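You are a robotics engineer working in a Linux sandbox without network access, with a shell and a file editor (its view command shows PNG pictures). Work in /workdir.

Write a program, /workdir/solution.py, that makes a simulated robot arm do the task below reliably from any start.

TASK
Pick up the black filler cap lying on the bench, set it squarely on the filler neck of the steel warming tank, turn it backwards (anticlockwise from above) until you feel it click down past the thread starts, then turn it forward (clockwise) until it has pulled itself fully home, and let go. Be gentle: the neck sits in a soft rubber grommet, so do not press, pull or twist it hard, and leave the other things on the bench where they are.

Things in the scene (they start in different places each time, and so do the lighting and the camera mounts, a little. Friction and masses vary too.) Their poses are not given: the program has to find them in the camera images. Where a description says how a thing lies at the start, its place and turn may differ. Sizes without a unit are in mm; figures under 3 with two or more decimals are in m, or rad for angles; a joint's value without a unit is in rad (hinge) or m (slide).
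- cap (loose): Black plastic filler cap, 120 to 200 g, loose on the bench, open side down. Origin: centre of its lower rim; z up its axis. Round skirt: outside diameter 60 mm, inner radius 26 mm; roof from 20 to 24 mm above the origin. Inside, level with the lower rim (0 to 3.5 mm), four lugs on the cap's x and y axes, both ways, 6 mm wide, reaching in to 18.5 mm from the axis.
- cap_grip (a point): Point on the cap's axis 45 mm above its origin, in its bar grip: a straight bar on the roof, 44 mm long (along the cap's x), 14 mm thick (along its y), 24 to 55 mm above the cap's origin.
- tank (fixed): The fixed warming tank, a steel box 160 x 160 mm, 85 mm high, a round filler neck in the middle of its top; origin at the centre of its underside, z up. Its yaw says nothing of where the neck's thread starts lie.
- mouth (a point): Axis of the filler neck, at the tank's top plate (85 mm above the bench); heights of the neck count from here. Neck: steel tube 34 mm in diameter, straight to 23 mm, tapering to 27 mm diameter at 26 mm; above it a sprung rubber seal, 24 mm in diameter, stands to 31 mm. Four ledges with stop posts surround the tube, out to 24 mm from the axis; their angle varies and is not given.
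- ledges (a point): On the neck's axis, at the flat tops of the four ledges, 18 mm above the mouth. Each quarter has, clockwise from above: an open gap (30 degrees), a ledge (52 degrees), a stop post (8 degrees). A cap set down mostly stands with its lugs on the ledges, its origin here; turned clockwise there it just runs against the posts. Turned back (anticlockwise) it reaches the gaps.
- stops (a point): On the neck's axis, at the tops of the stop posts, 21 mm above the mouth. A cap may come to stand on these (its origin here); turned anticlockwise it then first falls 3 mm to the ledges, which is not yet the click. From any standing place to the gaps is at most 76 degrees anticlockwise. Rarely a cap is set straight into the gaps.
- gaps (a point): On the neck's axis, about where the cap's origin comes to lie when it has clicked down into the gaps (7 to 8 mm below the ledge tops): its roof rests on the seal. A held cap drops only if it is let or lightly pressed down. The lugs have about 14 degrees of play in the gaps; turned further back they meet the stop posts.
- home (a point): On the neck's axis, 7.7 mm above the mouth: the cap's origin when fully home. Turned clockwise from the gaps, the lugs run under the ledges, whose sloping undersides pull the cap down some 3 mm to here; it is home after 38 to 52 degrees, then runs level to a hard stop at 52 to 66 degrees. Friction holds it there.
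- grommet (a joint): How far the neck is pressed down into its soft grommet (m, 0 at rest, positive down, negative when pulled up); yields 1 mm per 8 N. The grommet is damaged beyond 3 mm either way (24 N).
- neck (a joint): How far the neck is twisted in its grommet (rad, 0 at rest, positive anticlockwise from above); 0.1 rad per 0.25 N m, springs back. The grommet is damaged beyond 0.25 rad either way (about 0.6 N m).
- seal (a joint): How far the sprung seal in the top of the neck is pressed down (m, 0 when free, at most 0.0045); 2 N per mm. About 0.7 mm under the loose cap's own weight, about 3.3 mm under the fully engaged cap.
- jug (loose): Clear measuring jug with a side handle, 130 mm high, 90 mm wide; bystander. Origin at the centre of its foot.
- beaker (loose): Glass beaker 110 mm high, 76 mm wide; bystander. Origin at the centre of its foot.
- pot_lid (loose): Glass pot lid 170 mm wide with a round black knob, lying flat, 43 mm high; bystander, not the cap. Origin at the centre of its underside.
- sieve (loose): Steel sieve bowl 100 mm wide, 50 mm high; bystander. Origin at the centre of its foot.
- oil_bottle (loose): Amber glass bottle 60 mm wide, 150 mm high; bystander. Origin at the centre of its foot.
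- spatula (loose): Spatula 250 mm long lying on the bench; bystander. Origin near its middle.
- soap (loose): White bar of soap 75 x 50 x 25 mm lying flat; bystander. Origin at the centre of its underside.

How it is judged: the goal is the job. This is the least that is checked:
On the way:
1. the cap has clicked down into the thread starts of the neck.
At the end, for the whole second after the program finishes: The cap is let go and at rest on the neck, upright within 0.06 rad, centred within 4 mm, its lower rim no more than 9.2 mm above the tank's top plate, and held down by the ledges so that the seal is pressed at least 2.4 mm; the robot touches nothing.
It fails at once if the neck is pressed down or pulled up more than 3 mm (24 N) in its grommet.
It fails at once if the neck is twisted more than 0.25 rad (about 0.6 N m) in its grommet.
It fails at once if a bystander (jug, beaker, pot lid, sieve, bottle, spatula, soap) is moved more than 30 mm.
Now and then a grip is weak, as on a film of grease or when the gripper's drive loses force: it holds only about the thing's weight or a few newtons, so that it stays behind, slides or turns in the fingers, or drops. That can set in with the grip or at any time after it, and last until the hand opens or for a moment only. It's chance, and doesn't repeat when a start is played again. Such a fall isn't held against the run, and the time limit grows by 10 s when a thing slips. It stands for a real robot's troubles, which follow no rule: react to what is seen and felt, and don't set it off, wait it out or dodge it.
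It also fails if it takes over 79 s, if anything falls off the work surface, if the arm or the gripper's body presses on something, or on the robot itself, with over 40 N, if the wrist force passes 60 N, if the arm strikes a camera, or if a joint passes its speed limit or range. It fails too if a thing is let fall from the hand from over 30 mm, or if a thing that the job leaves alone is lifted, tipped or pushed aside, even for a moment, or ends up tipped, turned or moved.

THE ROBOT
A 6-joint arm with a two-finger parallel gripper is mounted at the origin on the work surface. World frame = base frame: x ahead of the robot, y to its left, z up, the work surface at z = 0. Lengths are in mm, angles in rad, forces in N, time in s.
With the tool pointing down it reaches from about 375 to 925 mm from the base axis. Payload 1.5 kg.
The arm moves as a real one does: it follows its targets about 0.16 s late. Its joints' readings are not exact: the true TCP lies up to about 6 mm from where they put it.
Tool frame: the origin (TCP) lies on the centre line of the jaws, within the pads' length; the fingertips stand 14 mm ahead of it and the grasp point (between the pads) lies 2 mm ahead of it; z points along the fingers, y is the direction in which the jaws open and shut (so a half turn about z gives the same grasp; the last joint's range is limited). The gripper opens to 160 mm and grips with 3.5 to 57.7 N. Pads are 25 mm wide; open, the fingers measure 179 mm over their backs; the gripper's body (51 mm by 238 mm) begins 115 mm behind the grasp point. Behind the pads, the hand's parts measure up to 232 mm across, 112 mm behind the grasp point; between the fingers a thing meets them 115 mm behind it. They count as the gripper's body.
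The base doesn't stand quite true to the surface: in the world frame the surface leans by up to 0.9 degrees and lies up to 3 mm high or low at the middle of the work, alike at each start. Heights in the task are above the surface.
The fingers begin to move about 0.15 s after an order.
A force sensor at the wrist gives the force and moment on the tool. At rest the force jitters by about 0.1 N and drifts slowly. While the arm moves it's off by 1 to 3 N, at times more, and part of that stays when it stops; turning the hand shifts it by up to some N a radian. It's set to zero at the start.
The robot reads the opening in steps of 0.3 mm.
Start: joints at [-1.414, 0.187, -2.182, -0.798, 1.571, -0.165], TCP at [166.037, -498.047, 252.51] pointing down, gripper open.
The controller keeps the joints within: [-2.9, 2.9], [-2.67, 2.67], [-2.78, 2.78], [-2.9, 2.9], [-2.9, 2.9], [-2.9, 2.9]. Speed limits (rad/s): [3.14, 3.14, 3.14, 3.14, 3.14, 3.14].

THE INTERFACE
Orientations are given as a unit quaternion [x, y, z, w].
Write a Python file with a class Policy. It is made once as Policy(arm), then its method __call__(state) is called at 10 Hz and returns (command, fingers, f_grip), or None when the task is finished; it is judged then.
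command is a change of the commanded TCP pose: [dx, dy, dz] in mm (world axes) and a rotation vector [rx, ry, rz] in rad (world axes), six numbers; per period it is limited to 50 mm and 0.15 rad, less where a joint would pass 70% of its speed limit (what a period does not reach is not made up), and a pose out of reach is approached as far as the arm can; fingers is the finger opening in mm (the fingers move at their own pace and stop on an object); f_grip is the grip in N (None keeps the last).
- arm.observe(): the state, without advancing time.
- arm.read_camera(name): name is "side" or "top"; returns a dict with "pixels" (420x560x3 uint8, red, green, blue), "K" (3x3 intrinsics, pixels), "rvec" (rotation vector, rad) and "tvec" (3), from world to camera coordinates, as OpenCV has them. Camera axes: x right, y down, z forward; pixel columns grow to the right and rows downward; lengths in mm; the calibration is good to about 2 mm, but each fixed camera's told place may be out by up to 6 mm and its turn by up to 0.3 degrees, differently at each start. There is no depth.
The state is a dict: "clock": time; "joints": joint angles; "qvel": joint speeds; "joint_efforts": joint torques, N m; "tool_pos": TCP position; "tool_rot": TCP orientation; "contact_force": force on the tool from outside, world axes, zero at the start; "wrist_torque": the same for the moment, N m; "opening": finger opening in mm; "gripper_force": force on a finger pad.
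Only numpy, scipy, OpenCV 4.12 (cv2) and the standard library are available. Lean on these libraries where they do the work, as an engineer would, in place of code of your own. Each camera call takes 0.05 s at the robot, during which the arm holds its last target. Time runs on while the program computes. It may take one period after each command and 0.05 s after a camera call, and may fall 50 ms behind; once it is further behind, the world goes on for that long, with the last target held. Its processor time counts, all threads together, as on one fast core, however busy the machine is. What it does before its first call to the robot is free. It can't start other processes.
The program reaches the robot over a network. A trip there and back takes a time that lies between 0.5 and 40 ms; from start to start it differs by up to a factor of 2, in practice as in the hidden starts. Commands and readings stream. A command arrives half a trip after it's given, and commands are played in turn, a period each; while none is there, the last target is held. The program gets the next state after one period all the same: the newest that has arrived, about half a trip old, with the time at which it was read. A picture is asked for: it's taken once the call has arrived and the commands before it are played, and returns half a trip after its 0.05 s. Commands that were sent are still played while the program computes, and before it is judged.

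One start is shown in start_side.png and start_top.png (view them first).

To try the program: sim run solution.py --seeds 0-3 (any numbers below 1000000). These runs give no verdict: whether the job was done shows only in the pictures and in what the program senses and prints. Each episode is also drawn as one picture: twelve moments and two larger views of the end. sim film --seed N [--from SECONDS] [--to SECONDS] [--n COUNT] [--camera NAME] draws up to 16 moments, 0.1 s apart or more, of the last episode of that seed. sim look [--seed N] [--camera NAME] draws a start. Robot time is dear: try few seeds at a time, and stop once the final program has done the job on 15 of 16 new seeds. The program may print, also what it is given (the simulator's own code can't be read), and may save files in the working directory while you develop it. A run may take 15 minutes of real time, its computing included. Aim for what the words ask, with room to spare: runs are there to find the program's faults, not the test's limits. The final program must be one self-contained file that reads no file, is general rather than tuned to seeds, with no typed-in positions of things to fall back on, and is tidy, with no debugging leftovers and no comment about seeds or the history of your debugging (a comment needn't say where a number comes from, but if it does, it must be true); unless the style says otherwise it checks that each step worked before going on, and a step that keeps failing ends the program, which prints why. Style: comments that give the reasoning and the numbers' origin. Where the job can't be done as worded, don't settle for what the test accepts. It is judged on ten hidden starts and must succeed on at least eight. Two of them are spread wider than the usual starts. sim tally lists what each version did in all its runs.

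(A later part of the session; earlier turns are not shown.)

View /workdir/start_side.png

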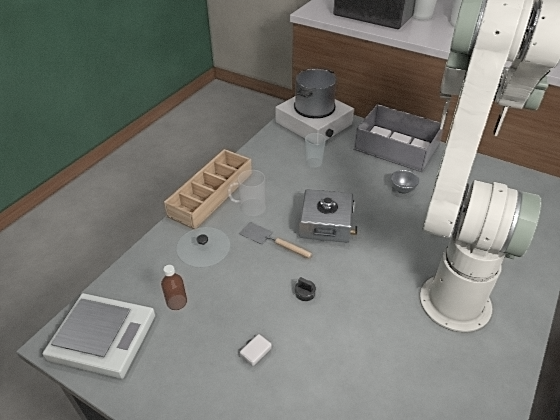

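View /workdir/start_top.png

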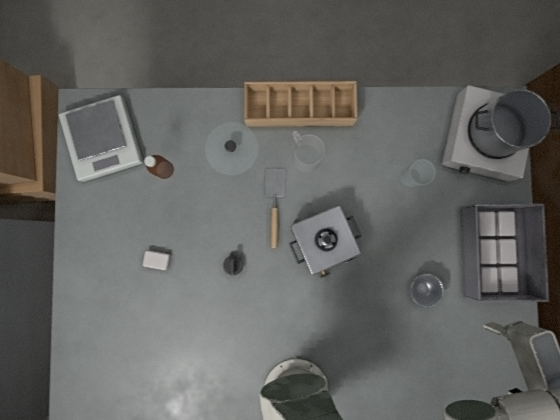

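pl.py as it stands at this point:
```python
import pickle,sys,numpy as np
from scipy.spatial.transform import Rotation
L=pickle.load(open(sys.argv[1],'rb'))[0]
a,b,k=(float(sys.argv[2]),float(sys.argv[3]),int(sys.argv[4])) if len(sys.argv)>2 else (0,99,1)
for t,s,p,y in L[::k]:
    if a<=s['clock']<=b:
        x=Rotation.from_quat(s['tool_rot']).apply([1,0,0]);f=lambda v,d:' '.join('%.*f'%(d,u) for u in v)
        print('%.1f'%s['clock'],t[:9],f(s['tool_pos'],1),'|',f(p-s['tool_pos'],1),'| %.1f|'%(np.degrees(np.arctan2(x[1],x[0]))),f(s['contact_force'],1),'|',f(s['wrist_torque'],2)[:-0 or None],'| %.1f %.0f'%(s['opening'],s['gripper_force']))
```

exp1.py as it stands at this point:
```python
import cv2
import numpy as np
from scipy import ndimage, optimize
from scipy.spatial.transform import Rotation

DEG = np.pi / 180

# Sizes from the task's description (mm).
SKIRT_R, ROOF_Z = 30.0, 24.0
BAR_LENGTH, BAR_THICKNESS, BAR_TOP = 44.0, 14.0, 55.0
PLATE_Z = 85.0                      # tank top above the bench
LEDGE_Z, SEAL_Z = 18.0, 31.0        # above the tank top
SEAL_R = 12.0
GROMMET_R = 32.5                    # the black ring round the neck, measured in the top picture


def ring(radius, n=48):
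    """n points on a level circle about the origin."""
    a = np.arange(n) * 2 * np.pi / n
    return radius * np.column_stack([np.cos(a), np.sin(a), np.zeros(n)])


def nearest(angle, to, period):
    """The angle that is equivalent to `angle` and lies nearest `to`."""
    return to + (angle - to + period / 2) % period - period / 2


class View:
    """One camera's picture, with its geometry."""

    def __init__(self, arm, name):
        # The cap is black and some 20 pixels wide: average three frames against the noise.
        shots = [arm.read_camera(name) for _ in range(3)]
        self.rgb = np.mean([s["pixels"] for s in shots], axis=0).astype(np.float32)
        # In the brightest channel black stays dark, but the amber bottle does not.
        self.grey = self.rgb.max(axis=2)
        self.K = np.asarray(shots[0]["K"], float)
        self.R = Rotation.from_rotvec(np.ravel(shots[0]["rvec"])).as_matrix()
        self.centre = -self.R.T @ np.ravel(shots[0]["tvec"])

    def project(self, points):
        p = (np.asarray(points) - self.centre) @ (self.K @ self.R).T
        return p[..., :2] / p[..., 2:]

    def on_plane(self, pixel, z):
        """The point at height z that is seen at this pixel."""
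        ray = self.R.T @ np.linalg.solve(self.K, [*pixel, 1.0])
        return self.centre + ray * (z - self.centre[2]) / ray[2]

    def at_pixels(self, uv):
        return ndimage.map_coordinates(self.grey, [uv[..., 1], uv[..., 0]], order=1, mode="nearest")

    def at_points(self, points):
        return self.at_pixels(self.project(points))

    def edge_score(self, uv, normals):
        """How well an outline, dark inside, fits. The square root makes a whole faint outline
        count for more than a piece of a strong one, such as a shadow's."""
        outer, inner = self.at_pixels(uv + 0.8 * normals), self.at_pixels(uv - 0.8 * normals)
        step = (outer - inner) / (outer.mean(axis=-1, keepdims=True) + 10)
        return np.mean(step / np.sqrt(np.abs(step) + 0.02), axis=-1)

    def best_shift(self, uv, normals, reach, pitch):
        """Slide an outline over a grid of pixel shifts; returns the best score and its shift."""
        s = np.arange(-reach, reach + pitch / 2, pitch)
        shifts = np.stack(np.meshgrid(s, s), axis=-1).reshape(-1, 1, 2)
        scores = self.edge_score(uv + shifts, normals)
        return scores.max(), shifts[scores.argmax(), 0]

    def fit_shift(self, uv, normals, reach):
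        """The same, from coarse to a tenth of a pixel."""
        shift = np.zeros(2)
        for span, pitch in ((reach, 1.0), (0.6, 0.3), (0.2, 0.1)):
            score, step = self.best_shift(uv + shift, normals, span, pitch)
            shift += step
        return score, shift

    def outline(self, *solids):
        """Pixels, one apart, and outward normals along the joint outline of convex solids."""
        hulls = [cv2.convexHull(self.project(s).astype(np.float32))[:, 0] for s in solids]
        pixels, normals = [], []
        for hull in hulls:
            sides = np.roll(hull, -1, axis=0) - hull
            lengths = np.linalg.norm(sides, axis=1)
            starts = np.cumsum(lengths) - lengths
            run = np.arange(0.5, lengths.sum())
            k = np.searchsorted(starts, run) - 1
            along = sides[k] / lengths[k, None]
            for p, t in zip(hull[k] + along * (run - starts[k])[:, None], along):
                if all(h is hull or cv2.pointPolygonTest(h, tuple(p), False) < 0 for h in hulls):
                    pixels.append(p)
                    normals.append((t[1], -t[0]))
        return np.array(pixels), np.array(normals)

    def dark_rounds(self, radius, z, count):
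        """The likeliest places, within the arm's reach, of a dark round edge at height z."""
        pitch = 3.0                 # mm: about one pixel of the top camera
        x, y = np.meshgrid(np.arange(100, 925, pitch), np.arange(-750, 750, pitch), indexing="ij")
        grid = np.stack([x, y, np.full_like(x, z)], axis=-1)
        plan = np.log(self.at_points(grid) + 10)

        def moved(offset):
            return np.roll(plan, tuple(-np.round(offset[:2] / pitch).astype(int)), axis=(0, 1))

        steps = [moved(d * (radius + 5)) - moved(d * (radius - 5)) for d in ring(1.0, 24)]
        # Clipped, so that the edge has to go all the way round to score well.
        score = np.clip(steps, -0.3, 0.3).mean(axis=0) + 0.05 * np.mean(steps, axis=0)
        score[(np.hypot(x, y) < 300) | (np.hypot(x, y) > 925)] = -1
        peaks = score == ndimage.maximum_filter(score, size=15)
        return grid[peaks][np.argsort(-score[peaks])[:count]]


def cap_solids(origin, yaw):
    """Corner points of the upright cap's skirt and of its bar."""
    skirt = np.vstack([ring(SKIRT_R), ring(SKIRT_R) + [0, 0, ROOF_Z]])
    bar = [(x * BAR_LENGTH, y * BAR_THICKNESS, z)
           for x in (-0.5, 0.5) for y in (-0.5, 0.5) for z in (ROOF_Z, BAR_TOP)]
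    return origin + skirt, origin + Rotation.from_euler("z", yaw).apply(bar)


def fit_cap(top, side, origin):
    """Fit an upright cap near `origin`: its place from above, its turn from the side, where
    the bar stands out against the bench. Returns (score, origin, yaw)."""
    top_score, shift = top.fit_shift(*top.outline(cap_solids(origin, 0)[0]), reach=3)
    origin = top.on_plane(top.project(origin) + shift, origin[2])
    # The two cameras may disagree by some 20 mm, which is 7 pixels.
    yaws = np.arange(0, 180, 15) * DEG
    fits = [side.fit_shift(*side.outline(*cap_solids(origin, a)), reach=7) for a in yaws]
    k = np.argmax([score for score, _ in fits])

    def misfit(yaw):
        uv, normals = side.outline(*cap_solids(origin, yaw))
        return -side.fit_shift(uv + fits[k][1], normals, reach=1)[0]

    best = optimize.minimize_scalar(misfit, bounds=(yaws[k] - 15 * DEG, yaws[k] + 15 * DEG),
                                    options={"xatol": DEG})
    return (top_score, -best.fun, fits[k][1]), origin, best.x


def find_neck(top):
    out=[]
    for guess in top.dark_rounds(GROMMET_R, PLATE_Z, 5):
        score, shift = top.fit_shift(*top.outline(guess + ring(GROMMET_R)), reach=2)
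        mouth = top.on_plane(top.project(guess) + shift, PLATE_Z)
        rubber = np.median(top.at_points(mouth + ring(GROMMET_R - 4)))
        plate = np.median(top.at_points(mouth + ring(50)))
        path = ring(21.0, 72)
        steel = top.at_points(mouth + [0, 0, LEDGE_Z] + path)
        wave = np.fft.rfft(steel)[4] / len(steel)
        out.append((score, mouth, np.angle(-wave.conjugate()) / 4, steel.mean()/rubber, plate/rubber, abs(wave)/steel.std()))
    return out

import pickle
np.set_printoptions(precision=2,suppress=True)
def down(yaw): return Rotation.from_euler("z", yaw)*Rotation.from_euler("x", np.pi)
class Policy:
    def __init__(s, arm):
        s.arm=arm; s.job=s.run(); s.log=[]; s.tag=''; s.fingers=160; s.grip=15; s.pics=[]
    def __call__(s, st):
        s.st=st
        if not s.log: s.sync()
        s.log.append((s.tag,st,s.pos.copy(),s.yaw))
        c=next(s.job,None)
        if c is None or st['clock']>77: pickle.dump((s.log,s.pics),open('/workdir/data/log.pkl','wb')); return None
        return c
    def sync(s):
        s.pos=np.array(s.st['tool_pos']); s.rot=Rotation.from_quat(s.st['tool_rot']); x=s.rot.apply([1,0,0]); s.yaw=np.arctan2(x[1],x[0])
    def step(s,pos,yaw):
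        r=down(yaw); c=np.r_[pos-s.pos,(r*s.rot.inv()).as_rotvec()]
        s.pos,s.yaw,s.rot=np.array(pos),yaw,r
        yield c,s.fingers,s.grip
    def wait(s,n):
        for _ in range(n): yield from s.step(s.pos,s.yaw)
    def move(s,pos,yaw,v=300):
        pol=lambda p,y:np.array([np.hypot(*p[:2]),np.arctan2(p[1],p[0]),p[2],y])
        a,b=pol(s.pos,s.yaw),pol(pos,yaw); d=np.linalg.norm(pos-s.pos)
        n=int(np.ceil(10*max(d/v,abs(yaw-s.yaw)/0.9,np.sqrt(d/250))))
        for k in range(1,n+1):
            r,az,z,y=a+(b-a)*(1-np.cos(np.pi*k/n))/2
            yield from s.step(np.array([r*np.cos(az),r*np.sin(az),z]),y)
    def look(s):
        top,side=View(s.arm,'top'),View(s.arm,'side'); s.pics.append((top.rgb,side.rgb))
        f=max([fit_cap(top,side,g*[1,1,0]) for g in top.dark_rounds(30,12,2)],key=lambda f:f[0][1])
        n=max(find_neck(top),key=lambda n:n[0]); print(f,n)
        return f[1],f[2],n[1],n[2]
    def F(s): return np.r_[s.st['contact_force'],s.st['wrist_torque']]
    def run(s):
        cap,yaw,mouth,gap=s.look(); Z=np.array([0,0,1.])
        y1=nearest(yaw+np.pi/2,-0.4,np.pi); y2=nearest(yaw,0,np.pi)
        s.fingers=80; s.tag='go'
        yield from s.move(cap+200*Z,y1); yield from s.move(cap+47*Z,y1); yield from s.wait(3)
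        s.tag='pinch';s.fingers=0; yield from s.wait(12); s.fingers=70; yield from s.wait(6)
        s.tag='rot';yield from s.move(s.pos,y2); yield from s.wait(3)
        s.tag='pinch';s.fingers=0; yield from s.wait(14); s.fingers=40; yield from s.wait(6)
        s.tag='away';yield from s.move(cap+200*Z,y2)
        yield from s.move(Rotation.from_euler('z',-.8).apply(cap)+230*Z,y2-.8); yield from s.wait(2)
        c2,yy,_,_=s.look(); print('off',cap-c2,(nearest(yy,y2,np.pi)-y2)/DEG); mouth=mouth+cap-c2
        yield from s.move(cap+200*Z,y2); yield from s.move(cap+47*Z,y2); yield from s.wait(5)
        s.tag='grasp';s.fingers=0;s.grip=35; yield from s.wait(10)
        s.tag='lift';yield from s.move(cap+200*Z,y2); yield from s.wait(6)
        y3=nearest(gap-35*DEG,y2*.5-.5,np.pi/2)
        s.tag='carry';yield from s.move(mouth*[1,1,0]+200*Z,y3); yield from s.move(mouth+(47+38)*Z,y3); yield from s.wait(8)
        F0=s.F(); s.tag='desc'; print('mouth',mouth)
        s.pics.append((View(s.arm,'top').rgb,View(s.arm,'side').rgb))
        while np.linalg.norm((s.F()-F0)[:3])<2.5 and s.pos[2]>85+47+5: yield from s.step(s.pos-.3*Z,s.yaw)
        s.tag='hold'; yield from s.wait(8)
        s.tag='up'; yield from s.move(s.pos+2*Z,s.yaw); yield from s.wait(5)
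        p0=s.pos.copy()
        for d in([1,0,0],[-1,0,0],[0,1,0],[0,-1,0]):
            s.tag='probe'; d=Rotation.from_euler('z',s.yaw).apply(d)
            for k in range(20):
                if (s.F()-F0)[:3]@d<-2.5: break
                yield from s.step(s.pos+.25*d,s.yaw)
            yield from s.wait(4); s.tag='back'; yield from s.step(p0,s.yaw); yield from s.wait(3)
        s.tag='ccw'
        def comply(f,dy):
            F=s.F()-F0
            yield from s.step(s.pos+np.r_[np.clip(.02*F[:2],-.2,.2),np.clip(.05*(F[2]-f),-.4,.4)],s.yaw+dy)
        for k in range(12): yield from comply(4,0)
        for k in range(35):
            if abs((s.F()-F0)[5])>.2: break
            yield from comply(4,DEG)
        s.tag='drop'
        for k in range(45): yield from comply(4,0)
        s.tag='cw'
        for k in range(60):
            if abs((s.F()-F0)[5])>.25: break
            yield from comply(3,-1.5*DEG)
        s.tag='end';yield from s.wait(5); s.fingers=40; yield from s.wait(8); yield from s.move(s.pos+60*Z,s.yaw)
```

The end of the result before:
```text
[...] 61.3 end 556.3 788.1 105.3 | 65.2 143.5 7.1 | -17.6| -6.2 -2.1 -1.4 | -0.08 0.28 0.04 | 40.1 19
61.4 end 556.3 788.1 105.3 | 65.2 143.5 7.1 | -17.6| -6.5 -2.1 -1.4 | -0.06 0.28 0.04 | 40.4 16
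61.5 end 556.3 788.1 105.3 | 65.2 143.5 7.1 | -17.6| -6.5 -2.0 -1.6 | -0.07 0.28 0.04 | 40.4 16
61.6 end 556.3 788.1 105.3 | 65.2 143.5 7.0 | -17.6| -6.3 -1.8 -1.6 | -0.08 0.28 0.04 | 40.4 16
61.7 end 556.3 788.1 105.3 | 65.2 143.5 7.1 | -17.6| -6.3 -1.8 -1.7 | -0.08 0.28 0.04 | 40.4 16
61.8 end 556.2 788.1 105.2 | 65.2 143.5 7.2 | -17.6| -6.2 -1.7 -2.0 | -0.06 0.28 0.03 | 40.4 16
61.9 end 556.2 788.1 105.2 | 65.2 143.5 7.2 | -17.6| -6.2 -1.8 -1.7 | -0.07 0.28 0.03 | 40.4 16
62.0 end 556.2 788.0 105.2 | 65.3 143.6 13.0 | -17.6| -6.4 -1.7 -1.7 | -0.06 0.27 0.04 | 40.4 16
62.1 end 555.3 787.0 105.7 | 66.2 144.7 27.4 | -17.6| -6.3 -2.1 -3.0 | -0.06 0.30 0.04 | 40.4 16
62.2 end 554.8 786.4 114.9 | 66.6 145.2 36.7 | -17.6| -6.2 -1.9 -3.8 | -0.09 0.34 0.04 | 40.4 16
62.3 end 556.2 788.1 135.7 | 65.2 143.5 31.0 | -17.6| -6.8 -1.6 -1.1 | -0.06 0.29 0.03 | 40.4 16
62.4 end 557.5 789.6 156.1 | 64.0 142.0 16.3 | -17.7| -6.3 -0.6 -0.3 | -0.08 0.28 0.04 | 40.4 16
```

```bash
cd /workdir; cat > a1.py <<'E'
import pickle,numpy as np
from scipy.spatial.transform import Rotation
np.set_printoptions(precision=4,suppress=True,linewidth=150)
L=pickle.load(open('data/log.pkl','rb'))[0]
for t,s,p,y in L[:8]+L[10:175:8]:
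    print(round(s['clock'],2),t,Rotation.from_quat(s['tool_rot']).apply([0,0,1]),s['tool_pos'],s['joints'])
S=[s for t,s,p,y in L if s['clock']>22 and s['clock']<61]
y=np.array([np.arctan2(*Rotation.from_quat(s['tool_rot']).apply([1,0,0])[1::-1]) for s in S]);W=np.array([np.r_[s['contact_force'],s['wrist_torque']] for s in S])
A=np.c_[np.ones_like(y),np.cos(y),np.sin(y)];c=np.linalg.lstsq(A,W)[0];print(c,(W-A@c).std(0))
E
python3 a1.py
```

View /workdir/pics/film_13_0.png

```text
0.0  [-0.0017  0.0113 -0.9999] [ 165.7444 -496.0125  248.4372] [-1.4142  0.1925 -2.1816 -0.7919  1.5708 -0.1652]
0.53 go [-0.0017  0.0105 -0.9999] [ 165.775  -496.1913  248.5576] [-1.4141  0.1926 -2.1817 -0.7928  1.5708 -0.1652]
0.62 go [-0.0003 -0.0007 -1.    ] [ 167.4536 -497.2532  250.2335] [-1.4111  0.1911 -2.1864 -0.8074  1.5704 -0.163 ]
0.72 go [ 0.0004 -0.005  -1.    ] [ 173.494  -494.8064  250.3366] [-1.3987  0.1898 -2.1916 -0.8156  1.5703 -0.1569]
0.82 go [ 0.0012 -0.0084 -1.    ] [ 184.9687 -491.2207  250.7493] [-1.3757  0.1898 -2.1931 -0.8205  1.5704 -0.1462]
0.93 go [ 0.0023 -0.0114 -0.9999] [ 201.6587 -485.418   251.1258] [-1.3419  0.1902 -2.1936 -0.8247  1.5705 -0.1305]
1.02 go [ 0.0027 -0.0115 -0.9999] [ 222.611  -476.4763  250.1173] [-1.2984  0.193  -2.1945 -0.8284  1.5703 -0.1101]
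1.12 go [ 0.003  -0.0114 -0.9999] [ 247.7414 -464.327   248.7535] [-1.2451  0.1966 -2.1954 -0.833   1.57   -0.085 ]
1.43 go [ 0.0046 -0.011  -0.9999] [ 340.7224 -403.1187  243.4545] [-1.0325  0.2113 -2.1988 -0.8511  1.5691  0.015 ]
2.23 go [ 0.009  -0.0076 -0.9999] [523.0467 -66.6519 224.7637] [-0.2888  0.253  -2.2244 -0.9175  1.566   0.3435]
3.02 go [ 0.0104 -0.0036 -0.9999] [448.5162 256.2742 208.8593] [ 0.3548  0.2728 -2.2721 -0.9825  1.5638  0.6473]
3.83 go [ 0.0149 -0.0026 -0.9999] [416.6288 306.7107 143.9354] [ 0.4716  0.4598 -2.3325 -1.2336  1.5618  0.707 ]
4.62 pinch [ 0.033   0.0285 -0.999 ] [422.4267 316.2093  61.137 ] [ 0.4731  0.7512 -2.3431 -1.5659  1.5811  0.706 ]
5.42 pinch [ 0.037   0.0249 -0.999 ] [423.8282 315.6026  61.4762] [ 0.4733  0.7515 -2.3416 -1.5666  1.5761  0.7079]
6.22 pinch [ 0.039   0.0192 -0.9991] [424.3317 313.8184  61.23  ] [ 0.4728  0.7517 -2.3422 -1.5665  1.5701  0.7079]
7.03 rot [ 0.0414  0.0275 -0.9988] [425.267  315.2903  61.9576] [ 0.4713  0.7535 -2.3423 -1.5744  1.5765  0.2495]
7.83 rot [ 0.0076  0.0093 -0.9999] [414.9298 306.5708  51.4275] [ 0.4657  0.7607 -2.3534 -1.5543  1.5757 -0.7183]
8.62 pinch [ 0.0051  0.0104 -0.9999] [414.0697 306.0839  52.4227] [ 0.4645  0.7561 -2.3557 -1.5503  1.5778 -0.8719]
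9.43 pinch [ 0.0045  0.0108 -0.9999] [413.7672 306.1299  52.4077] [ 0.4645  0.7559 -2.3561 -1.5501  1.5785 -0.872 ]
10.22 pinch [ 0.0044  0.0108 -0.9999] [413.7521 306.1178  52.4056] [ 0.4645  0.7559 -2.3562 -1.55    1.5785 -0.872 ]
11.03 away [ 0.0045  0.0106 -0.9999] [412.7066 305.5956 169.6097] [ 0.4646  0.3754 -2.3237 -1.1371  1.5783 -0.872 ]
11.82 away [ 0.0018  0.0085 -1.    ] [485.5468 181.2818 213.2619] [ 0.1859  0.2631 -2.2587 -0.9544  1.5788 -0.8802]
12.62 away [ 0.0057  0.0047 -1.    ] [523.7356 -93.0442 232.8146] [-0.342   0.2425 -2.1949 -0.8704  1.5772 -0.8855]
13.72 away [ 0.0115  0.0066 -0.9999] [525.3832  47.2638 226.4579] [-0.0784  0.2485 -2.2232 -0.9118  1.5782 -0.8851]
14.53 away [ 0.0062  0.013  -0.9999] [416.8451 303.6016 206.6356] [ 0.4567  0.276  -2.2819 -0.9984  1.5797 -0.8729]
15.32 away [-0.0019  0.0073 -1.    ] [413.6785 305.0478  54.2914] [ 0.4628  0.7446 -2.3534 -1.5288  1.5782 -0.8723]
16.12 grasp [ 0.0053  0.0108 -0.9999] [413.9937 306.1514  52.7425] [ 0.4645  0.7552 -2.3561 -1.55    1.5781 -0.8721]
16.93 lift [-0.0002  0.0082 -1.    ] [412.4054 305.2944  54.7163] [ 0.4644  0.7443 -2.3577 -1.5347  1.5782 -0.8721]
17.73 lift [ 0.0065  0.0114 -0.9999] [412.5466 305.657  204.7206] [ 0.4649  0.2772 -2.2901 -1.0074  1.5781 -0.8721]
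[[-1.082  -7.2239 -1.8162 -0.2703  0.04    0.0627]
 [-6.7366  3.6357  0.0796  0.1193  0.2967 -0.0042]
 [-3.9494 -6.5426 -0.0806 -0.2934  0.1169  0.0832]] [0.1916 0.2188 0.2236 0.0098 0.0099 0.0058]
```

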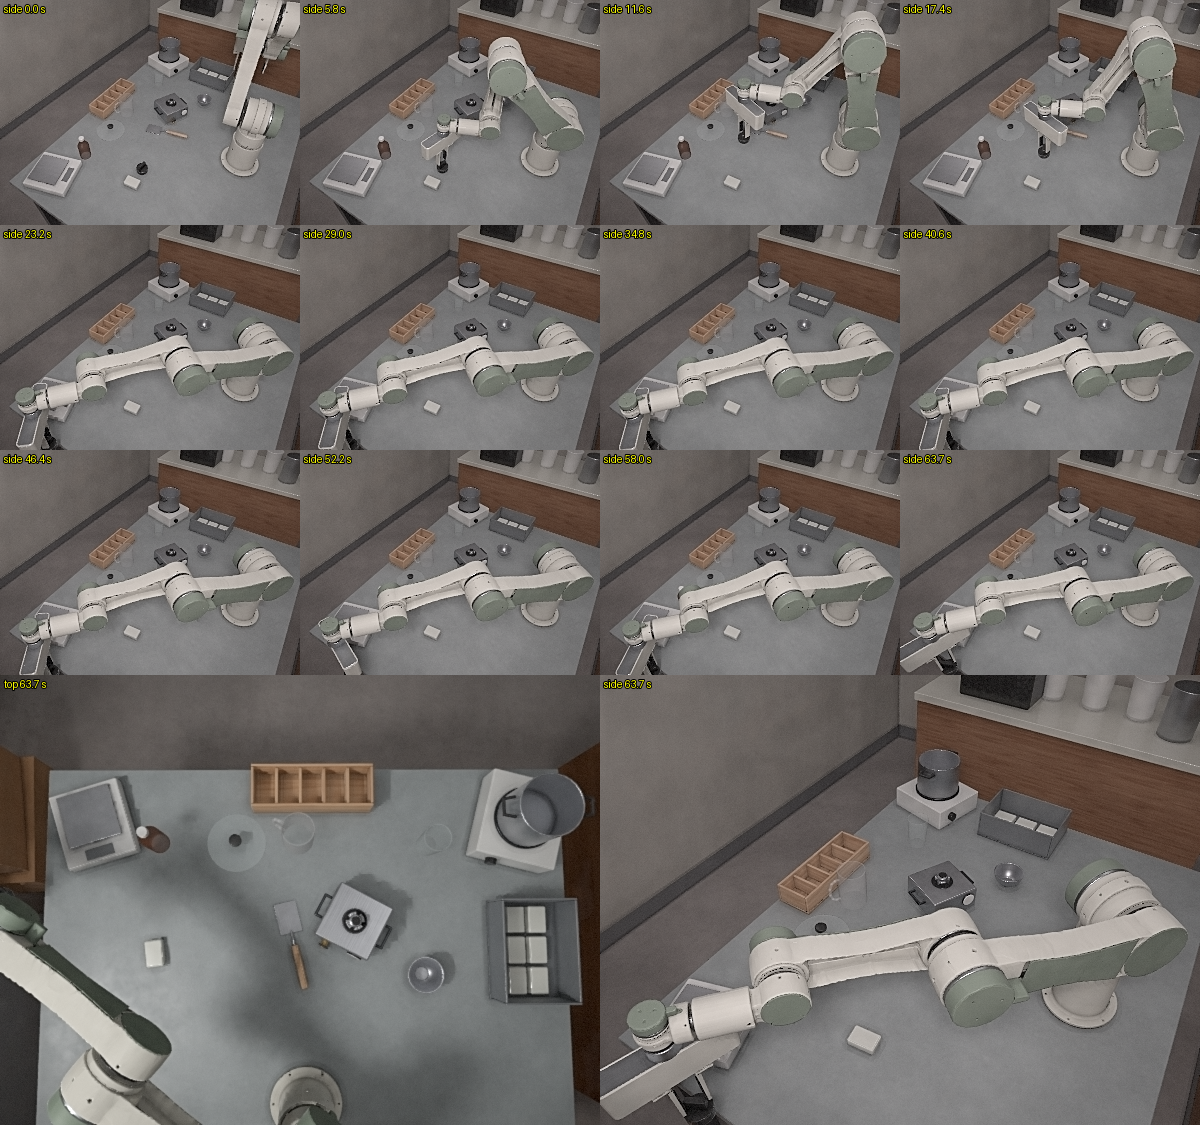

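```bash
cd /workdir; python3 - <<'E'
s=open('exp1.py').read()
s=s.replace("v=300","v=260").replace("        cap,yaw,mouth,gap=s.look();","        for _ in range(6): yield np.zeros(6),160,15\n        s.sync(); print(s.pos,s.rot.apply([0,0,1000]));s.rot=down(s.yaw)\n        cap,yaw,mouth,gap=s.look();")
s=s.replace("mouth=mouth+cap-c2","mouth=mouth+cap-c2\n        if np.linalg.norm(cap-c2)>25: return")
s=s.replace("s.tag=''; ","s.tag=''; s.c=np.zeros((3,6));")
s=s.replace("s.log.append((s.tag,st,","s.log.append((s.tag,dict(st,contact_force=s.F()[:3],wrist_torque=s.F()[3:]),")
s=s.replace("    def F(s): return np.r_[s.st['contact_force'],s.st['wrist_torque']]","    def B(s,st): return np.r_[1,Rotation.from_quat(st['tool_rot']).apply([1,0,0])[:2]]\n    def F(s): return np.r_[s.st['contact_force'],s.st['wrist_torque']]-s.B(s.st)@s.c")
s=s.replace("""yield from s.move(mouth*[1,1,0]+200*Z,y3); yield from s.move(mouth+(47+38)*Z,y3); yield from s.wait(8)
        F0=s.F();""","""yield from s.move(mouth*[1,1,0]+200*Z,y3+.8); yield from s.wait(2);k=len(s.log); yield from s.move(mouth+(47+40)*Z,y3-.7);yield from s.move(s.pos,y3); yield from s.wait(8)
        S=[l[1] for l in s.log[k:]];W=np.array([np.r_[q['contact_force'],q['wrist_torque']] for q in S]);A=np.array([s.B(q) for q in S]);s.c=np.linalg.lstsq(A,W)[0];print(s.c,(W-A@s.c).std(0),(W-A@s.c)[-5:].mean(0));s.c[0]+=(W-A@s.c)[-5:].mean(0)
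        F0=0;""")
s=s.replace("s.pos-.3*Z","s.pos-.6*Z").replace("s.pos+2*Z","s.pos+3.5*Z").replace("s.pos+.25*d","s.pos+.4*d").replace(".02*F[:2],-.2,.2",".06*F[:2],-.3,.3").replace(".05*(F[2]-f),-.4,.4",".1*(F[2]-f),-.6,.6").replace("range(45)","range(25)").replace("range(35)","range(50)")
open('exp1.py','w').write(s)
E
sim run exp1.py --seeds 0; python3 pl.py data/log.pkl 4 24 4;  python3 pl.py data/log.pkl 27 80 2
```

```text
seed 0: ran (51.16 s, 0.24 s of it while the program computed)
  peaks (forces smoothed over 0.04 s; joint_speed as a share of its limit): {'wrist_N': 5.94, 'joint_speed': 0.43}
  printed:
    [ 165.75 -496.05  248.47] [  -1.73   11.2  -999.94]
    ((np.float32(0.5252027), np.float32(0.6804952), array([2.9, 3.3])), array([421. , 333.3,   0. ]), np.float64(1.3357678382705613)) (np.float32(0.753905), array([ 505.  , -128.72,   85.  ]), np.float32(-0.37170294), np.float32(2.7390723), np.float32(4.333046), np.float32(0.5678199))
    ((np.float32(0.4842253), np.float32(0.69167507), array([3. , 3.3])), array([430.6 , 334.84,   0.  ]), np.float64(1.2471944870073188)) (np.float32(0.40509528), array([436.07, 314.48,  85.  ]), np.float32(-0.14831987), np.float32(0.8616025), np.float32(1.7047392), np.float32(0.092375204))
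    off [-9.6  -1.54  0.  ] -5.074879204713522
    [[-1.14 -6.4  -2.34 -0.25  0.04  0.05]
     [-6.84  2.93  0.68  0.13  0.24  0.01]
     [-4.12 -7.    0.47 -0.23  0.14  0.09]] [0.4  0.27 0.32 0.01 0.01 0.01] [ 0.15 -0.11 -0.25  0.    0.01  0.  ]
    mouth [ 495.41 -130.25   85.  ]
seed 0 drawn, picture: /workdir/pics/film_14_0.png
1 run
4.0 go 458.8 277.5 208.0 | -17.5 27.5 -6.3 | -17.1| -6.6 -1.4 0.1 | -0.03 0.26 0.05 | 80.1 0
4.5 go 425.2 326.7 204.6 | -4.2 6.6 -4.6 | -13.8| -7.0 -1.4 -0.6 | -0.04 0.29 0.04 | 80.1 0
4.8 go 424.0 332.1 169.6 | -3.0 1.2 -46.1 | -13.5| -6.8 -3.3 0.5 | -0.10 0.26 0.04 | 80.1 0
5.2 go 421.6 330.7 64.5 | -0.6 2.6 -17.5 | -13.5| -6.8 -3.5 -1.1 | -0.06 0.22 0.06 | 80.1 0
5.7 pinch 422.3 331.7 51.8 | -1.3 1.6 -4.8 | -13.5| -7.2 -2.1 0.1 | -0.09 0.26 0.05 | 80.1 0
6.0 pinch 421.6 331.4 51.5 | -0.6 1.9 -4.5 | -13.5| -7.1 -2.2 0.1 | -0.10 0.30 0.04 | 43.9 15
6.5 pinch 421.6 331.4 51.5 | -0.6 1.9 -4.5 | -13.5| -7.7 -2.4 2.3 | -0.22 0.46 0.05 | 43.9 15
6.8 pinch 421.7 331.5 51.5 | -0.7 1.8 -4.5 | -13.5| -8.1 -2.9 4.7 | -0.31 0.62 0.06 | 43.9 15
7.2 pinch 421.3 331.2 50.9 | -0.3 2.1 -3.9 | -13.5| -7.1 -2.1 -0.3 | -0.08 0.24 0.04 | 70.0 0
7.7 rot 421.3 331.2 50.8 | -0.3 2.1 -3.8 | -11.3| -7.3 -2.6 -0.1 | -0.09 0.24 0.03 | 70.0 0
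8.1 rot 421.3 331.2 50.8 | -0.3 2.1 -3.8 | 6.1| -8.4 -3.8 -0.7 | -0.17 0.29 0.06 | 70.0 0
8.4 rot 421.3 331.2 50.8 | -0.3 2.1 -3.8 | 35.4| -9.6 -8.1 0.3 | -0.29 0.31 0.11 | 70.0 0
8.8 rot 421.3 331.2 50.8 | -0.3 2.1 -3.8 | 62.8| -8.2 -11.2 -0.7 | -0.41 0.25 0.14 | 70.0 0
9.2 rot 421.3 331.2 50.8 | -0.3 2.1 -3.8 | 75.7| -6.6 -12.8 0.1 | -0.45 0.21 0.13 | 70.0 0
9.7 pinch 421.1 331.2 50.7 | -0.1 2.1 -3.7 | 76.5| -6.5 -13.1 -0.0 | -0.46 0.22 0.13 | 65.5 0
10.1 pinch 421.0 331.3 50.9 | 0.0 2.0 -3.9 | 76.5| -6.7 -12.9 -0.8 | -0.43 0.21 0.14 | 14.0 15
10.4 pinch 421.0 331.3 50.9 | -0.0 2.0 -3.9 | 76.5| -6.5 -12.8 -1.2 | -0.44 0.18 0.14 | 14.0 15
10.8 pinch 421.0 331.3 50.9 | -0.0 2.0 -3.9 | 76.5| -6.5 -12.8 -1.2 | -0.44 0.19 0.15 | 14.0 15
11.2 pinch 421.2 331.4 51.1 | -0.2 1.9 -4.1 | 76.5| -6.6 -13.0 -0.1 | -0.46 0.23 0.13 | 39.4 0
11.7 away 420.6 331.0 54.3 | 0.4 2.3 15.2 | 76.5| -6.2 -12.6 -1.0 | -0.44 0.22 0.15 | 40.1 0
12.1 away 421.1 331.3 142.2 | -0.1 2.0 35.4 | 76.5| -6.6 -12.5 -1.0 | -0.46 0.23 0.14 | 40.1 0
12.4 away 421.8 330.1 204.6 | 8.0 -8.3 -3.5 | 76.4| -7.9 -11.7 0.8 | -0.37 0.29 0.15 | 40.1 0
12.8 away 461.1 271.8 207.6 | 22.9 -39.3 0.7 | 68.9| -8.3 -11.2 0.0 | -0.35 0.27 0.13 | 40.1 0
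13.2 away 517.1 140.6 217.7 | 13.0 -55.0 1.4 | 53.6| -7.6 -9.8 -0.1 | -0.35 0.24 0.12 | 40.1 0
13.7 away 536.3 -1.0 227.7 | -0.7 -36.8 0.1 | 38.3| -9.4 -9.1 -0.6 | -0.37 0.30 0.10 | 40.1 0
14.1 away 532.4 -69.1 233.0 | -0.0 -0.7 -3.0 | 31.0| -9.4 -7.8 -0.0 | -0.33 0.33 0.10 | 40.1 0
14.8 away 534.1 -62.5 234.1 | 1.5 24.7 -6.3 | 31.7| -9.7 -8.9 -0.6 | -0.37 0.34 0.09 | 40.1 0
15.2 away 536.9 31.0 227.7 | -6.8 54.7 -8.6 | 41.7| -8.1 -8.9 -0.4 | -0.38 0.27 0.11 | 40.1 0
15.7 away 506.7 178.8 217.1 | -22.7 53.8 -8.8 | 57.8| -6.5 -12.5 -0.6 | -0.37 0.26 0.13 | 40.1 0
16.1 away 448.0 295.7 207.9 | -18.1 26.1 -6.9 | 71.8| -7.2 -12.4 -0.1 | -0.34 0.28 0.15 | 40.1 0
16.4 away 423.3 331.5 201.6 | -2.3 1.8 -24.0 | 76.4| -7.1 -13.3 1.1 | -0.47 0.23 0.14 | 40.1 0
16.9 away 423.5 331.7 113.1 | -2.5 1.6 -43.7 | 76.4| -6.0 -13.1 0.1 | -0.45 0.23 0.14 | 40.1 0
17.2 away 421.6 330.6 50.6 | -0.6 2.7 -3.6 | 76.4| -7.0 -12.9 -0.6 | -0.46 0.22 0.15 | 40.1 0
17.6 grasp 421.8 331.5 51.7 | -0.8 1.8 -4.7 | 76.5| -6.7 -13.2 -0.6 | -0.46 0.22 0.13 | 40.1 0
18.1 grasp 421.5 331.5 51.5 | -0.5 1.8 -4.5 | 76.5| -6.9 -13.2 0.4 | -0.50 0.29 0.13 | 13.7 35
18.4 grasp 421.7 331.6 51.5 | -0.7 1.7 -4.5 | 76.5| -7.6 -13.6 3.0 | -0.59 0.42 0.14 | 13.7 35
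18.9 lift 418.7 329.8 64.0 | 2.3 3.5 30.2 | 76.5| -6.7 -12.0 -3.4 | -0.44 0.18 0.16 | 13.7 35
19.2 lift 420.3 330.8 167.8 | 0.7 2.5 26.4 | 76.5| -8.0 -13.1 -0.6 | -0.49 0.22 0.14 | 13.7 35
19.6 lift 419.3 330.4 202.1 | 1.7 2.9 -2.1 | 76.5| -6.6 -12.7 -2.0 | -0.46 0.25 0.13 | 13.7 35
20.1 carry 420.9 331.2 203.5 | 2.1 -0.7 -3.5 | 76.6| -6.7 -12.7 -1.9 | -0.44 0.23 0.14 | 13.7 35
20.4 carry 444.6 295.9 203.8 | 17.9 -31.0 -3.8 | 76.9| -7.5 -11.2 -2.0 | -0.36 0.26 0.14 | 13.7 35
20.9 carry 496.2 181.8 204.0 | 13.7 -54.5 -4.0 | 77.6| -5.8 -12.8 -0.6 | -0.40 0.19 0.13 | 13.7 35
21.2 carry 520.5 27.1 204.1 | -3.2 -51.6 -4.1 | 78.4| -4.3 -13.3 -1.3 | -0.49 0.17 0.13 | 13.7 35
21.6 carry 506.6 -94.3 204.1 | -7.4 -23.7 -4.1 | 79.1| -6.6 -12.8 -1.5 | -0.56 0.24 0.13 | 13.7 35
22.1 carry 496.0 -131.5 204.1 | -0.6 1.2 -4.1 | 79.5| -6.4 -13.0 -1.5 | -0.45 0.23 0.14 | 13.7 35
22.4 carry 496.1 -131.9 203.3 | -0.7 1.7 -6.9 | 74.4| -6.7 -12.1 -1.5 | -0.42 0.24 0.13 | 13.7 35
22.9 carry 496.1 -132.0 195.8 | -0.7 1.7 -8.5 | 51.9| -7.7 -9.8 -2.1 | -0.35 0.29 0.12 | 13.7 35
23.2 carry 496.2 -132.0 185.8 | -0.8 1.8 -8.2 | 21.4| -8.9 -6.4 -1.4 | -0.22 0.32 0.08 | 13.7 35
23.6 carry 496.2 -132.0 178.3 | -0.8 1.8 -6.1 | -1.2| -8.4 -3.8 -1.9 | -0.12 0.27 0.05 | 13.7 35
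27.2 desc 495.7 -132.3 167.9 | -0.3 2.0 -4.9 | 33.7| 0.1 -0.1 0.0 | -0.01 -0.01 0.00 | 13.7 35
27.4 desc 495.7 -132.3 166.7 | -0.3 2.0 -4.9 | 33.7| 0.0 0.1 -0.1 | -0.02 -0.02 -0.01 | 13.7 35
27.6 desc 495.7 -132.3 165.5 | -0.3 2.0 -4.9 | 33.7| 0.1 0.0 0.1 | 0.01 -0.00 -0.00 | 13.7 35
27.8 desc 495.7 -132.3 164.3 | -0.3 2.0 -4.9 | 33.7| -0.0 0.3 0.1 | -0.00 -0.00 -0.01 | 13.7 35
28.0 desc 495.7 -132.3 163.1 | -0.3 2.0 -4.9 | 33.7| -0.1 -0.0 -0.1 | 0.01 -0.01 0.00 | 13.7 35
28.2 desc 496.0 -132.2 162.1 | -0.6 2.0 -5.1 | 33.7| 0.3 0.3 0.7 | 0.06 -0.10 -0.02 | 13.7 35
28.4 desc 496.4 -132.2 161.2 | -1.0 1.9 -5.4 | 33.7| 0.6 0.8 2.5 | 0.20 -0.18 0.00 | 13.7 35
28.6 hold 496.5 -132.0 160.5 | -1.1 1.8 -4.7 | 33.7| 0.5 1.2 4.5 | 0.44 -0.18 0.01 | 13.7 35
28.8 hold 496.5 -132.1 160.5 | -1.1 1.8 -4.7 | 33.7| 1.0 1.8 5.4 | 0.55 -0.28 -0.01 | 13.7 35
29.0 hold 496.4 -132.1 160.4 | -1.0 1.9 -4.6 | 33.7| 1.3 2.0 6.0 | 0.62 -0.35 -0.02 | 13.7 35
29.2 hold 496.4 -132.1 160.4 | -1.0 1.9 -4.6 | 33.7| 1.6 2.0 6.9 | 0.67 -0.42 -0.00 | 13.7 35
29.4 up 495.9 -131.9 160.5 | -0.5 1.7 -1.2 | 33.7| 4.1 1.1 4.1 | 0.42 -1.23 -0.02 | 13.7 35
29.6 up 494.7 -131.9 162.1 | 0.7 1.6 -2.8 | 33.7| 2.3 1.8 2.1 | 0.46 -0.75 -0.02 | 13.7 35
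29.8 up 494.7 -132.1 162.5 | 0.7 1.8 -3.2 | 33.7| 1.7 1.8 2.0 | 0.44 -0.51 -0.00 | 13.7 35
30.0 probe 494.9 -132.5 162.7 | 0.9 2.5 -3.4 | 33.7| 1.2 1.4 1.5 | 0.32 -0.36 -0.00 | 13.7 35
30.2 probe 495.3 -132.9 163.0 | 1.1 3.3 -3.7 | 33.6| 0.5 0.6 0.8 | 0.14 -0.14 -0.01 | 13.7 35
30.4 probe 496.1 -132.4 163.4 | 0.9 3.3 -4.1 | 33.6| 0.1 -0.0 -0.3 | 0.00 -0.01 -0.01 | 13.7 35
30.6 probe 497.3 -131.4 163.4 | 0.4 2.7 -4.1 | 33.7| -0.1 -0.1 0.2 | -0.00 -0.02 -0.01 | 13.7 35
30.8 probe 498.1 -130.7 163.3 | 0.3 2.4 -4.0 | 33.7| -0.1 0.2 0.3 | 0.00 0.00 -0.01 | 13.7 35
31.0 probe 498.8 -130.2 163.3 | 0.3 2.3 -4.0 | 33.7| -0.2 -0.2 0.6 | 0.01 -0.01 -0.01 | 13.7 35
31.2 probe 499.5 -129.7 163.3 | 0.2 2.3 -4.0 | 33.7| 0.1 0.2 0.2 | -0.01 -0.01 -0.01 | 13.7 35
31.4 probe 500.2 -129.3 163.3 | 0.2 2.3 -4.0 | 33.7| 0.1 0.0 0.2 | -0.02 -0.01 -0.00 | 13.7 35
31.6 probe 500.8 -128.8 163.3 | 0.2 2.3 -4.0 | 33.7| 0.0 0.0 0.2 | -0.01 -0.02 -0.01 | 13.7 35
31.8 probe 501.5 -128.4 163.3 | 0.2 2.3 -4.0 | 33.7| -0.2 0.2 0.2 | -0.00 -0.02 0.00 | 13.7 35
32.0 probe 502.2 -127.9 163.3 | -0.1 2.1 -4.0 | 33.7| 0.1 0.1 0.0 | -0.00 -0.02 -0.02 | 13.7 35
32.2 probe 502.3 -127.8 163.3 | -0.3 2.0 -4.0 | 33.7| 0.1 0.2 0.4 | -0.00 -0.01 0.00 | 13.7 35
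32.4 back 502.3 -127.8 163.3 | -6.9 -2.4 -4.0 | 33.7| 0.8 0.2 0.2 | 0.03 -0.05 -0.01 | 13.7 35
32.6 back 496.0 -131.0 162.6 | -0.6 0.7 -3.3 | 33.7| -0.4 0.2 -0.1 | -0.01 0.04 -0.00 | 13.7 35
32.8 probe 496.0 -132.1 163.4 | -0.9 1.6 -4.1 | 33.7| 0.1 -0.0 0.5 | -0.00 -0.02 -0.01 | 13.7 35
33.0 probe 495.2 -132.5 163.3 | -0.8 1.5 -4.0 | 33.7| 0.1 -0.0 -0.1 | 0.00 0.00 0.01 | 13.7 35
33.2 probe 494.6 -133.0 163.4 | -0.9 1.7 -4.1 | 33.7| 0.4 0.4 0.4 | 0.01 -0.02 -0.01 | 13.7 35
33.4 probe 494.0 -133.5 163.4 | -0.9 1.7 -4.1 | 33.7| 0.4 0.1 0.7 | 0.02 -0.05 -0.01 | 13.7 35
33.6 probe 493.5 -133.7 163.5 | -1.1 1.4 -4.2 | 33.7| 1.3 0.5 0.2 | 0.13 -0.30 -0.02 | 13.7 35
33.8 probe 493.1 -133.9 163.6 | -1.4 1.2 -4.3 | 33.7| 2.3 1.3 -0.2 | 0.30 -0.66 -0.02 | 13.7 35
34.0 probe 492.8 -134.1 163.7 | -1.1 1.4 -4.4 | 33.7| 3.7 1.7 -0.2 | 0.48 -1.01 -0.02 | 13.7 35
34.2 probe 492.7 -134.2 163.7 | -1.0 1.5 -4.4 | 33.7| 4.1 2.2 0.1 | 0.63 -1.19 -0.02 | 13.7 35
34.4 back 493.2 -134.0 163.5 | 2.2 3.8 -4.2 | 33.6| 2.8 2.1 0.3 | 0.54 -0.63 -0.00 | 13.7 35
34.6 back 494.4 -134.0 163.3 | 1.0 3.8 -4.0 | 33.6| -0.4 0.3 1.6 | 0.04 0.05 -0.01 | 13.7 35
34.8 probe 495.0 -132.9 163.3 | -0.0 3.3 -4.0 | 33.7| 0.3 -0.0 1.2 | -0.04 -0.01 0.00 | 13.7 35
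35.0 probe 495.1 -131.7 163.1 | -0.6 2.8 -3.8 | 33.7| 0.4 -0.4 0.2 | -0.01 -0.04 -0.01 | 13.7 35
35.2 probe 494.5 -130.7 162.8 | -0.5 2.5 -3.5 | 33.7| 0.6 -0.2 0.1 | 0.01 -0.08 -0.01 | 13.7 35
35.4 probe 494.1 -130.1 163.1 | -0.4 2.5 -3.8 | 33.7| 0.1 -0.1 0.2 | -0.00 -0.02 -0.01 | 13.7 35
35.6 probe 493.7 -129.4 163.3 | -0.5 2.5 -4.0 | 33.7| 0.1 -0.4 0.2 | -0.01 -0.02 -0.01 | 13.7 35
35.8 probe 493.3 -128.8 163.3 | -0.6 2.5 -4.0 | 33.7| 0.3 0.0 0.1 | -0.01 -0.01 -0.00 | 13.7 35
36.0 probe 492.9 -128.1 163.3 | -0.6 2.5 -4.0 | 33.7| 0.0 -0.0 0.2 | -0.00 0.00 0.00 | 13.7 35
36.2 probe 492.5 -127.4 163.4 | -0.6 2.5 -4.1 | 33.7| -0.0 0.0 0.3 | -0.00 -0.01 -0.01 | 13.7 35
36.4 probe 492.0 -126.8 163.4 | -0.6 2.5 -4.1 | 33.7| 0.0 0.0 -0.0 | -0.00 -0.01 -0.00 | 13.7 35
36.6 probe 491.6 -126.1 163.4 | -0.6 2.5 -4.1 | 33.7| 0.4 0.0 -0.0 | -0.01 -0.01 -0.01 | 13.7 35
36.8 probe 491.3 -125.6 163.3 | -0.3 2.0 -4.0 | 33.7| 0.1 0.1 0.2 | 0.01 -0.02 0.00 | 13.7 35
37.0 probe 491.3 -125.6 163.4 | -0.3 2.0 -4.1 | 33.7| 0.1 0.2 0.3 | -0.00 0.00 -0.01 | 13.7 35
37.2 back 493.7 -128.4 163.7 | 1.7 -1.9 -4.4 | 33.8| 0.1 0.0 0.2 | -0.02 -0.04 -0.01 | 13.7 35
37.4 back 495.6 -131.7 163.4 | -0.2 1.5 -4.1 | 33.7| 0.3 0.0 0.0 | -0.02 0.00 -0.01 | 13.7 35
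37.6 probe 495.8 -132.2 163.4 | 0.1 1.3 -4.1 | 33.7| 0.2 0.1 0.1 | -0.00 -0.02 -0.01 | 13.7 35
37.8 probe 496.3 -133.0 163.4 | 0.0 1.4 -4.1 | 33.7| 0.0 -0.1 0.2 | -0.00 0.00 -0.01 | 13.7 35
38.0 probe 496.7 -133.7 163.3 | 0.1 1.5 -4.0 | 33.7| 0.2 -0.0 0.2 | -0.00 -0.01 -0.01 | 13.7 35
38.2 probe 497.1 -134.4 163.4 | 0.0 1.5 -4.1 | 33.7| 0.0 -0.0 0.1 | -0.00 -0.00 -0.00 | 13.7 35
38.4 probe 497.6 -135.1 163.4 | 0.0 1.5 -4.1 | 33.7| 0.2 -0.1 0.4 | 0.01 -0.02 -0.02 | 13.7 35
38.6 probe 498.0 -135.5 163.3 | 0.1 1.3 -4.0 | 33.7| -0.2 0.6 0.8 | 0.19 0.13 0.01 | 13.7 35
38.8 probe 498.3 -135.9 163.1 | 0.2 1.0 -3.8 | 33.7| -0.9 1.5 1.6 | 0.48 0.38 0.00 | 13.7 35
39.0 probe 498.6 -136.3 162.9 | 0.2 1.0 -3.6 | 33.7| -1.8 3.2 2.2 | 0.86 0.67 0.01 | 13.7 35
39.2 probe 498.7 -136.5 162.9 | 0.1 1.2 -3.6 | 33.7| -2.6 3.9 2.0 | 1.08 0.79 0.01 | 13.7 35
39.4 back 498.7 -136.6 162.9 | -3.3 6.3 -3.6 | 33.7| -2.5 4.5 2.0 | 1.20 0.77 0.01 | 13.7 35
39.6 back 496.3 -135.1 163.7 | -0.9 4.9 -4.4 | 33.6| 0.1 0.2 -0.0 | 0.01 -0.01 -0.00 | 13.7 35
39.8 ccw 495.9 -133.4 163.6 | -0.5 3.1 -4.7 | 33.7| -0.1 -0.1 0.4 | 0.02 -0.02 -0.01 | 13.7 35
40.0 ccw 496.0 -132.7 163.5 | -0.6 2.5 -5.3 | 33.7| -0.1 0.4 0.2 | -0.01 -0.02 -0.00 | 13.7 35
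40.2 ccw 495.9 -132.3 162.4 | -0.5 2.2 -5.0 | 33.7| 0.1 0.2 0.2 | 0.02 -0.05 -0.01 | 13.7 35
40.4 ccw 496.2 -132.2 161.7 | -0.8 2.0 -5.0 | 33.7| 0.6 0.4 1.2 | 0.10 -0.18 -0.00 | 13.7 35
40.6 ccw 496.4 -132.0 161.1 | -0.9 2.0 -4.9 | 33.7| 0.9 0.7 2.6 | 0.21 -0.22 0.00 | 13.7 35
40.8 ccw 496.5 -131.9 160.7 | -0.8 1.9 -4.7 | 33.7| 0.9 1.2 3.7 | 0.33 -0.26 -0.01 | 13.7 35
41.0 ccw 496.5 -131.8 160.5 | -0.8 2.0 -4.4 | 33.8| 1.0 1.2 4.7 | 0.40 -0.29 -0.01 | 13.7 35
41.2 ccw 496.5 -131.6 160.4 | -0.7 2.0 -4.3 | 35.3| 1.9 1.0 4.0 | 0.43 -0.50 -0.02 | 13.7 35
41.4 ccw 496.6 -131.5 160.4 | -0.5 2.0 -4.3 | 37.2| 1.9 1.5 3.5 | 0.45 -0.61 -0.02 | 13.7 35
41.6 ccw 496.6 -131.3 160.2 | -0.2 2.0 -4.2 | 39.2| 2.2 1.5 4.7 | 0.46 -0.71 -0.03 | 13.7 35
41.8 ccw 496.7 -131.1 160.1 | -0.0 1.9 -4.0 | 41.2| 2.6 2.0 4.5 | 0.51 -0.78 -0.02 | 13.7 35
42.0 ccw 496.9 -131.0 160.1 | 0.0 2.0 -3.9 | 43.2| 2.4 1.2 4.3 | 0.51 -0.75 -0.01 | 13.7 35
42.2 ccw 497.1 -130.9 160.1 | 0.2 2.0 -3.8 | 45.2| 2.3 1.5 3.7 | 0.52 -0.67 -0.02 | 13.7 35
42.4 ccw 497.3 -130.7 160.0 | 0.2 2.1 -3.8 | 47.2| 1.9 1.2 3.6 | 0.52 -0.52 -0.01 | 13.7 35
42.6 ccw 497.5 -130.6 160.0 | 0.2 2.1 -3.9 | 49.2| 1.0 1.8 3.8 | 0.55 -0.40 -0.02 | 13.7 35
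42.8 ccw 497.7 -130.5 159.9 | 0.2 2.2 -3.8 | 51.2| 1.1 1.6 3.8 | 0.55 -0.31 -0.02 | 13.7 35
43.0 ccw 497.8 -130.3 159.9 | 0.2 2.3 -3.8 | 53.2| 0.8 1.5 3.8 | 0.50 -0.21 -0.03 | 13.7 35
43.2 ccw 497.9 -130.1 159.9 | 0.1 2.3 -3.8 | 55.2| 0.6 1.6 3.7 | 0.44 -0.14 -0.03 | 13.7 35
43.4 ccw 498.0 -129.9 159.9 | 0.1 2.2 -3.8 | 57.2| 0.3 1.5 3.7 | 0.41 -0.09 -0.01 | 13.7 35
43.6 ccw 498.1 -129.6 159.8 | 0.1 2.1 -3.9 | 59.2| 0.5 1.4 3.2 | 0.37 -0.05 -0.02 | 13.7 35
43.8 ccw 497.9 -129.2 159.3 | 0.4 1.8 -3.7 | 61.2| 0.5 1.3 0.4 | 0.34 -0.17 -0.01 | 13.7 35
44.0 ccw 498.1 -129.2 159.0 | 0.2 2.0 -4.1 | 63.2| -0.3 1.3 0.6 | 0.44 0.14 -0.01 | 13.7 35
44.2 ccw 498.3 -129.2 158.4 | -0.1 2.1 -4.3 | 65.2| -1.5 1.9 0.7 | 0.52 0.46 -0.01 | 13.7 35
44.4 ccw 498.3 -129.1 157.9 | -0.3 2.2 -4.5 | 67.2| -2.1 1.5 0.3 | 0.50 0.51 -0.01 | 13.7 35
44.6 ccw 498.3 -128.9 157.4 | -0.5 2.3 -4.7 | 69.2| -1.6 1.5 1.0 | 0.47 0.46 -0.02 | 13.7 35
44.8 ccw 498.3 -128.5 156.8 | -0.7 2.0 -4.7 | 71.2| -1.1 1.6 0.7 | 0.54 0.30 -0.05 | 13.7 35
45.0 ccw 498.0 -128.1 156.0 | -0.5 1.9 -4.5 | 73.2| -0.8 2.0 0.7 | 0.63 0.33 -0.06 | 13.7 35
45.2 ccw 497.7 -127.7 155.2 | -0.3 1.7 -4.3 | 75.2| -1.7 2.4 1.3 | 0.83 0.51 -0.10 | 13.7 35
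45.4 ccw 497.4 -127.4 154.5 | -0.2 1.7 -4.2 | 77.2| -2.2 3.3 1.8 | 1.02 0.66 -0.13 | 13.7 35
45.6 ccw 497.3 -127.4 154.3 | -0.5 2.1 -4.3 | 79.2| -2.8 3.1 2.6 | 1.09 0.79 -0.20 | 13.7 35
45.8 drop 497.3 -127.3 154.1 | -0.7 2.4 -4.4 | 80.5| -2.6 3.6 3.2 | 1.05 0.75 -0.25 | 13.7 35
46.0 drop 497.1 -127.2 154.1 | -0.9 2.7 -4.5 | 80.7| -1.4 2.8 2.8 | 0.86 0.51 -0.25 | 13.7 35
46.2 drop 497.0 -127.0 154.0 | -0.9 2.8 -4.7 | 80.7| -0.9 2.1 2.8 | 0.63 0.28 -0.26 | 13.7 35
46.4 drop 496.9 -126.9 153.9 | -0.9 2.9 -4.7 | 80.7| -0.2 1.3 3.2 | 0.40 0.04 -0.26 | 13.7 35
46.6 drop 496.8 -126.7 153.7 | -0.8 2.9 -4.7 | 80.7| 0.8 -0.0 3.2 | 0.11 -0.15 -0.26 | 13.7 35
46.8 drop 496.7 -126.6 153.5 | -0.6 2.8 -4.6 | 80.7| 0.9 -0.7 3.2 | -0.14 -0.31 -0.26 | 13.7 35
47.0 drop 496.7 -126.6 153.2 | -0.4 2.6 -4.5 | 80.7| 1.2 -1.4 3.3 | -0.34 -0.38 -0.26 | 13.7 35
47.2 drop 496.7 -126.5 152.9 | -0.3 2.4 -4.4 | 80.7| 1.5 -1.8 3.4 | -0.47 -0.43 -0.27 | 13.7 35
47.4 drop 496.7 -126.5 152.6 | -0.1 2.1 -4.2 | 80.7| 1.8 -2.2 3.1 | -0.63 -0.49 -0.26 | 13.7 35
47.6 drop 496.7 -126.4 152.3 | 0.1 1.8 -4.0 | 80.7| 2.0 -2.7 3.0 | -0.73 -0.57 -0.25 | 13.7 35
47.8 drop 496.8 -126.5 152.0 | 0.2 1.5 -4.0 | 80.7| 1.0 -2.4 3.4 | -0.65 -0.24 -0.27 | 13.7 35
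48.0 drop 497.0 -126.5 151.8 | 0.2 1.3 -3.8 | 80.7| 0.3 -2.2 3.6 | -0.61 -0.02 -0.26 | 13.7 35
48.2 end 497.0 -126.7 151.6 | 0.1 1.3 -3.7 | 80.7| -0.5 -1.9 3.4 | -0.41 0.12 -0.25 | 13.7 35
48.4 end 497.0 -126.8 151.5 | 0.1 1.4 -3.6 | 80.7| -0.6 -1.2 3.3 | -0.28 0.17 -0.26 | 13.7 35
48.6 end 497.1 -126.8 151.5 | 0.1 1.4 -3.6 | 80.7| -0.7 -0.8 3.0 | -0.17 0.24 -0.27 | 13.7 35
48.8 end 497.3 -126.6 151.6 | -0.2 1.2 -3.7 | 80.9| 0.4 -0.3 1.7 | -0.00 -0.02 -0.01 | 18.1 0
49.0 end 497.5 -127.0 151.9 | -0.4 1.6 -4.0 | 80.9| 0.1 -0.2 2.2 | 0.01 -0.02 -0.01 | 39.4 0
49.2 end 497.5 -127.3 151.9 | -0.3 1.9 -4.0 | 80.8| -0.1 -0.0 2.1 | -0.00 0.00 -0.01 | 40.1 0
49.4 end 497.5 -127.4 151.9 | -0.3 2.0 -4.0 | 80.8| -0.0 0.1 2.3 | 0.01 -0.01 -0.01 | 40.1 0
49.6 end 496.4 -127.0 154.5 | 0.8 1.7 14.2 | 80.8| 0.3 -0.2 1.0 | 0.00 -0.02 0.01 | 40.1 0
49.8 end 497.1 -127.3 181.7 | 0.0 1.9 20.4 | 80.8| -0.1 -0.8 1.9 | -0.01 -0.01 0.01 | 40.1 0
```

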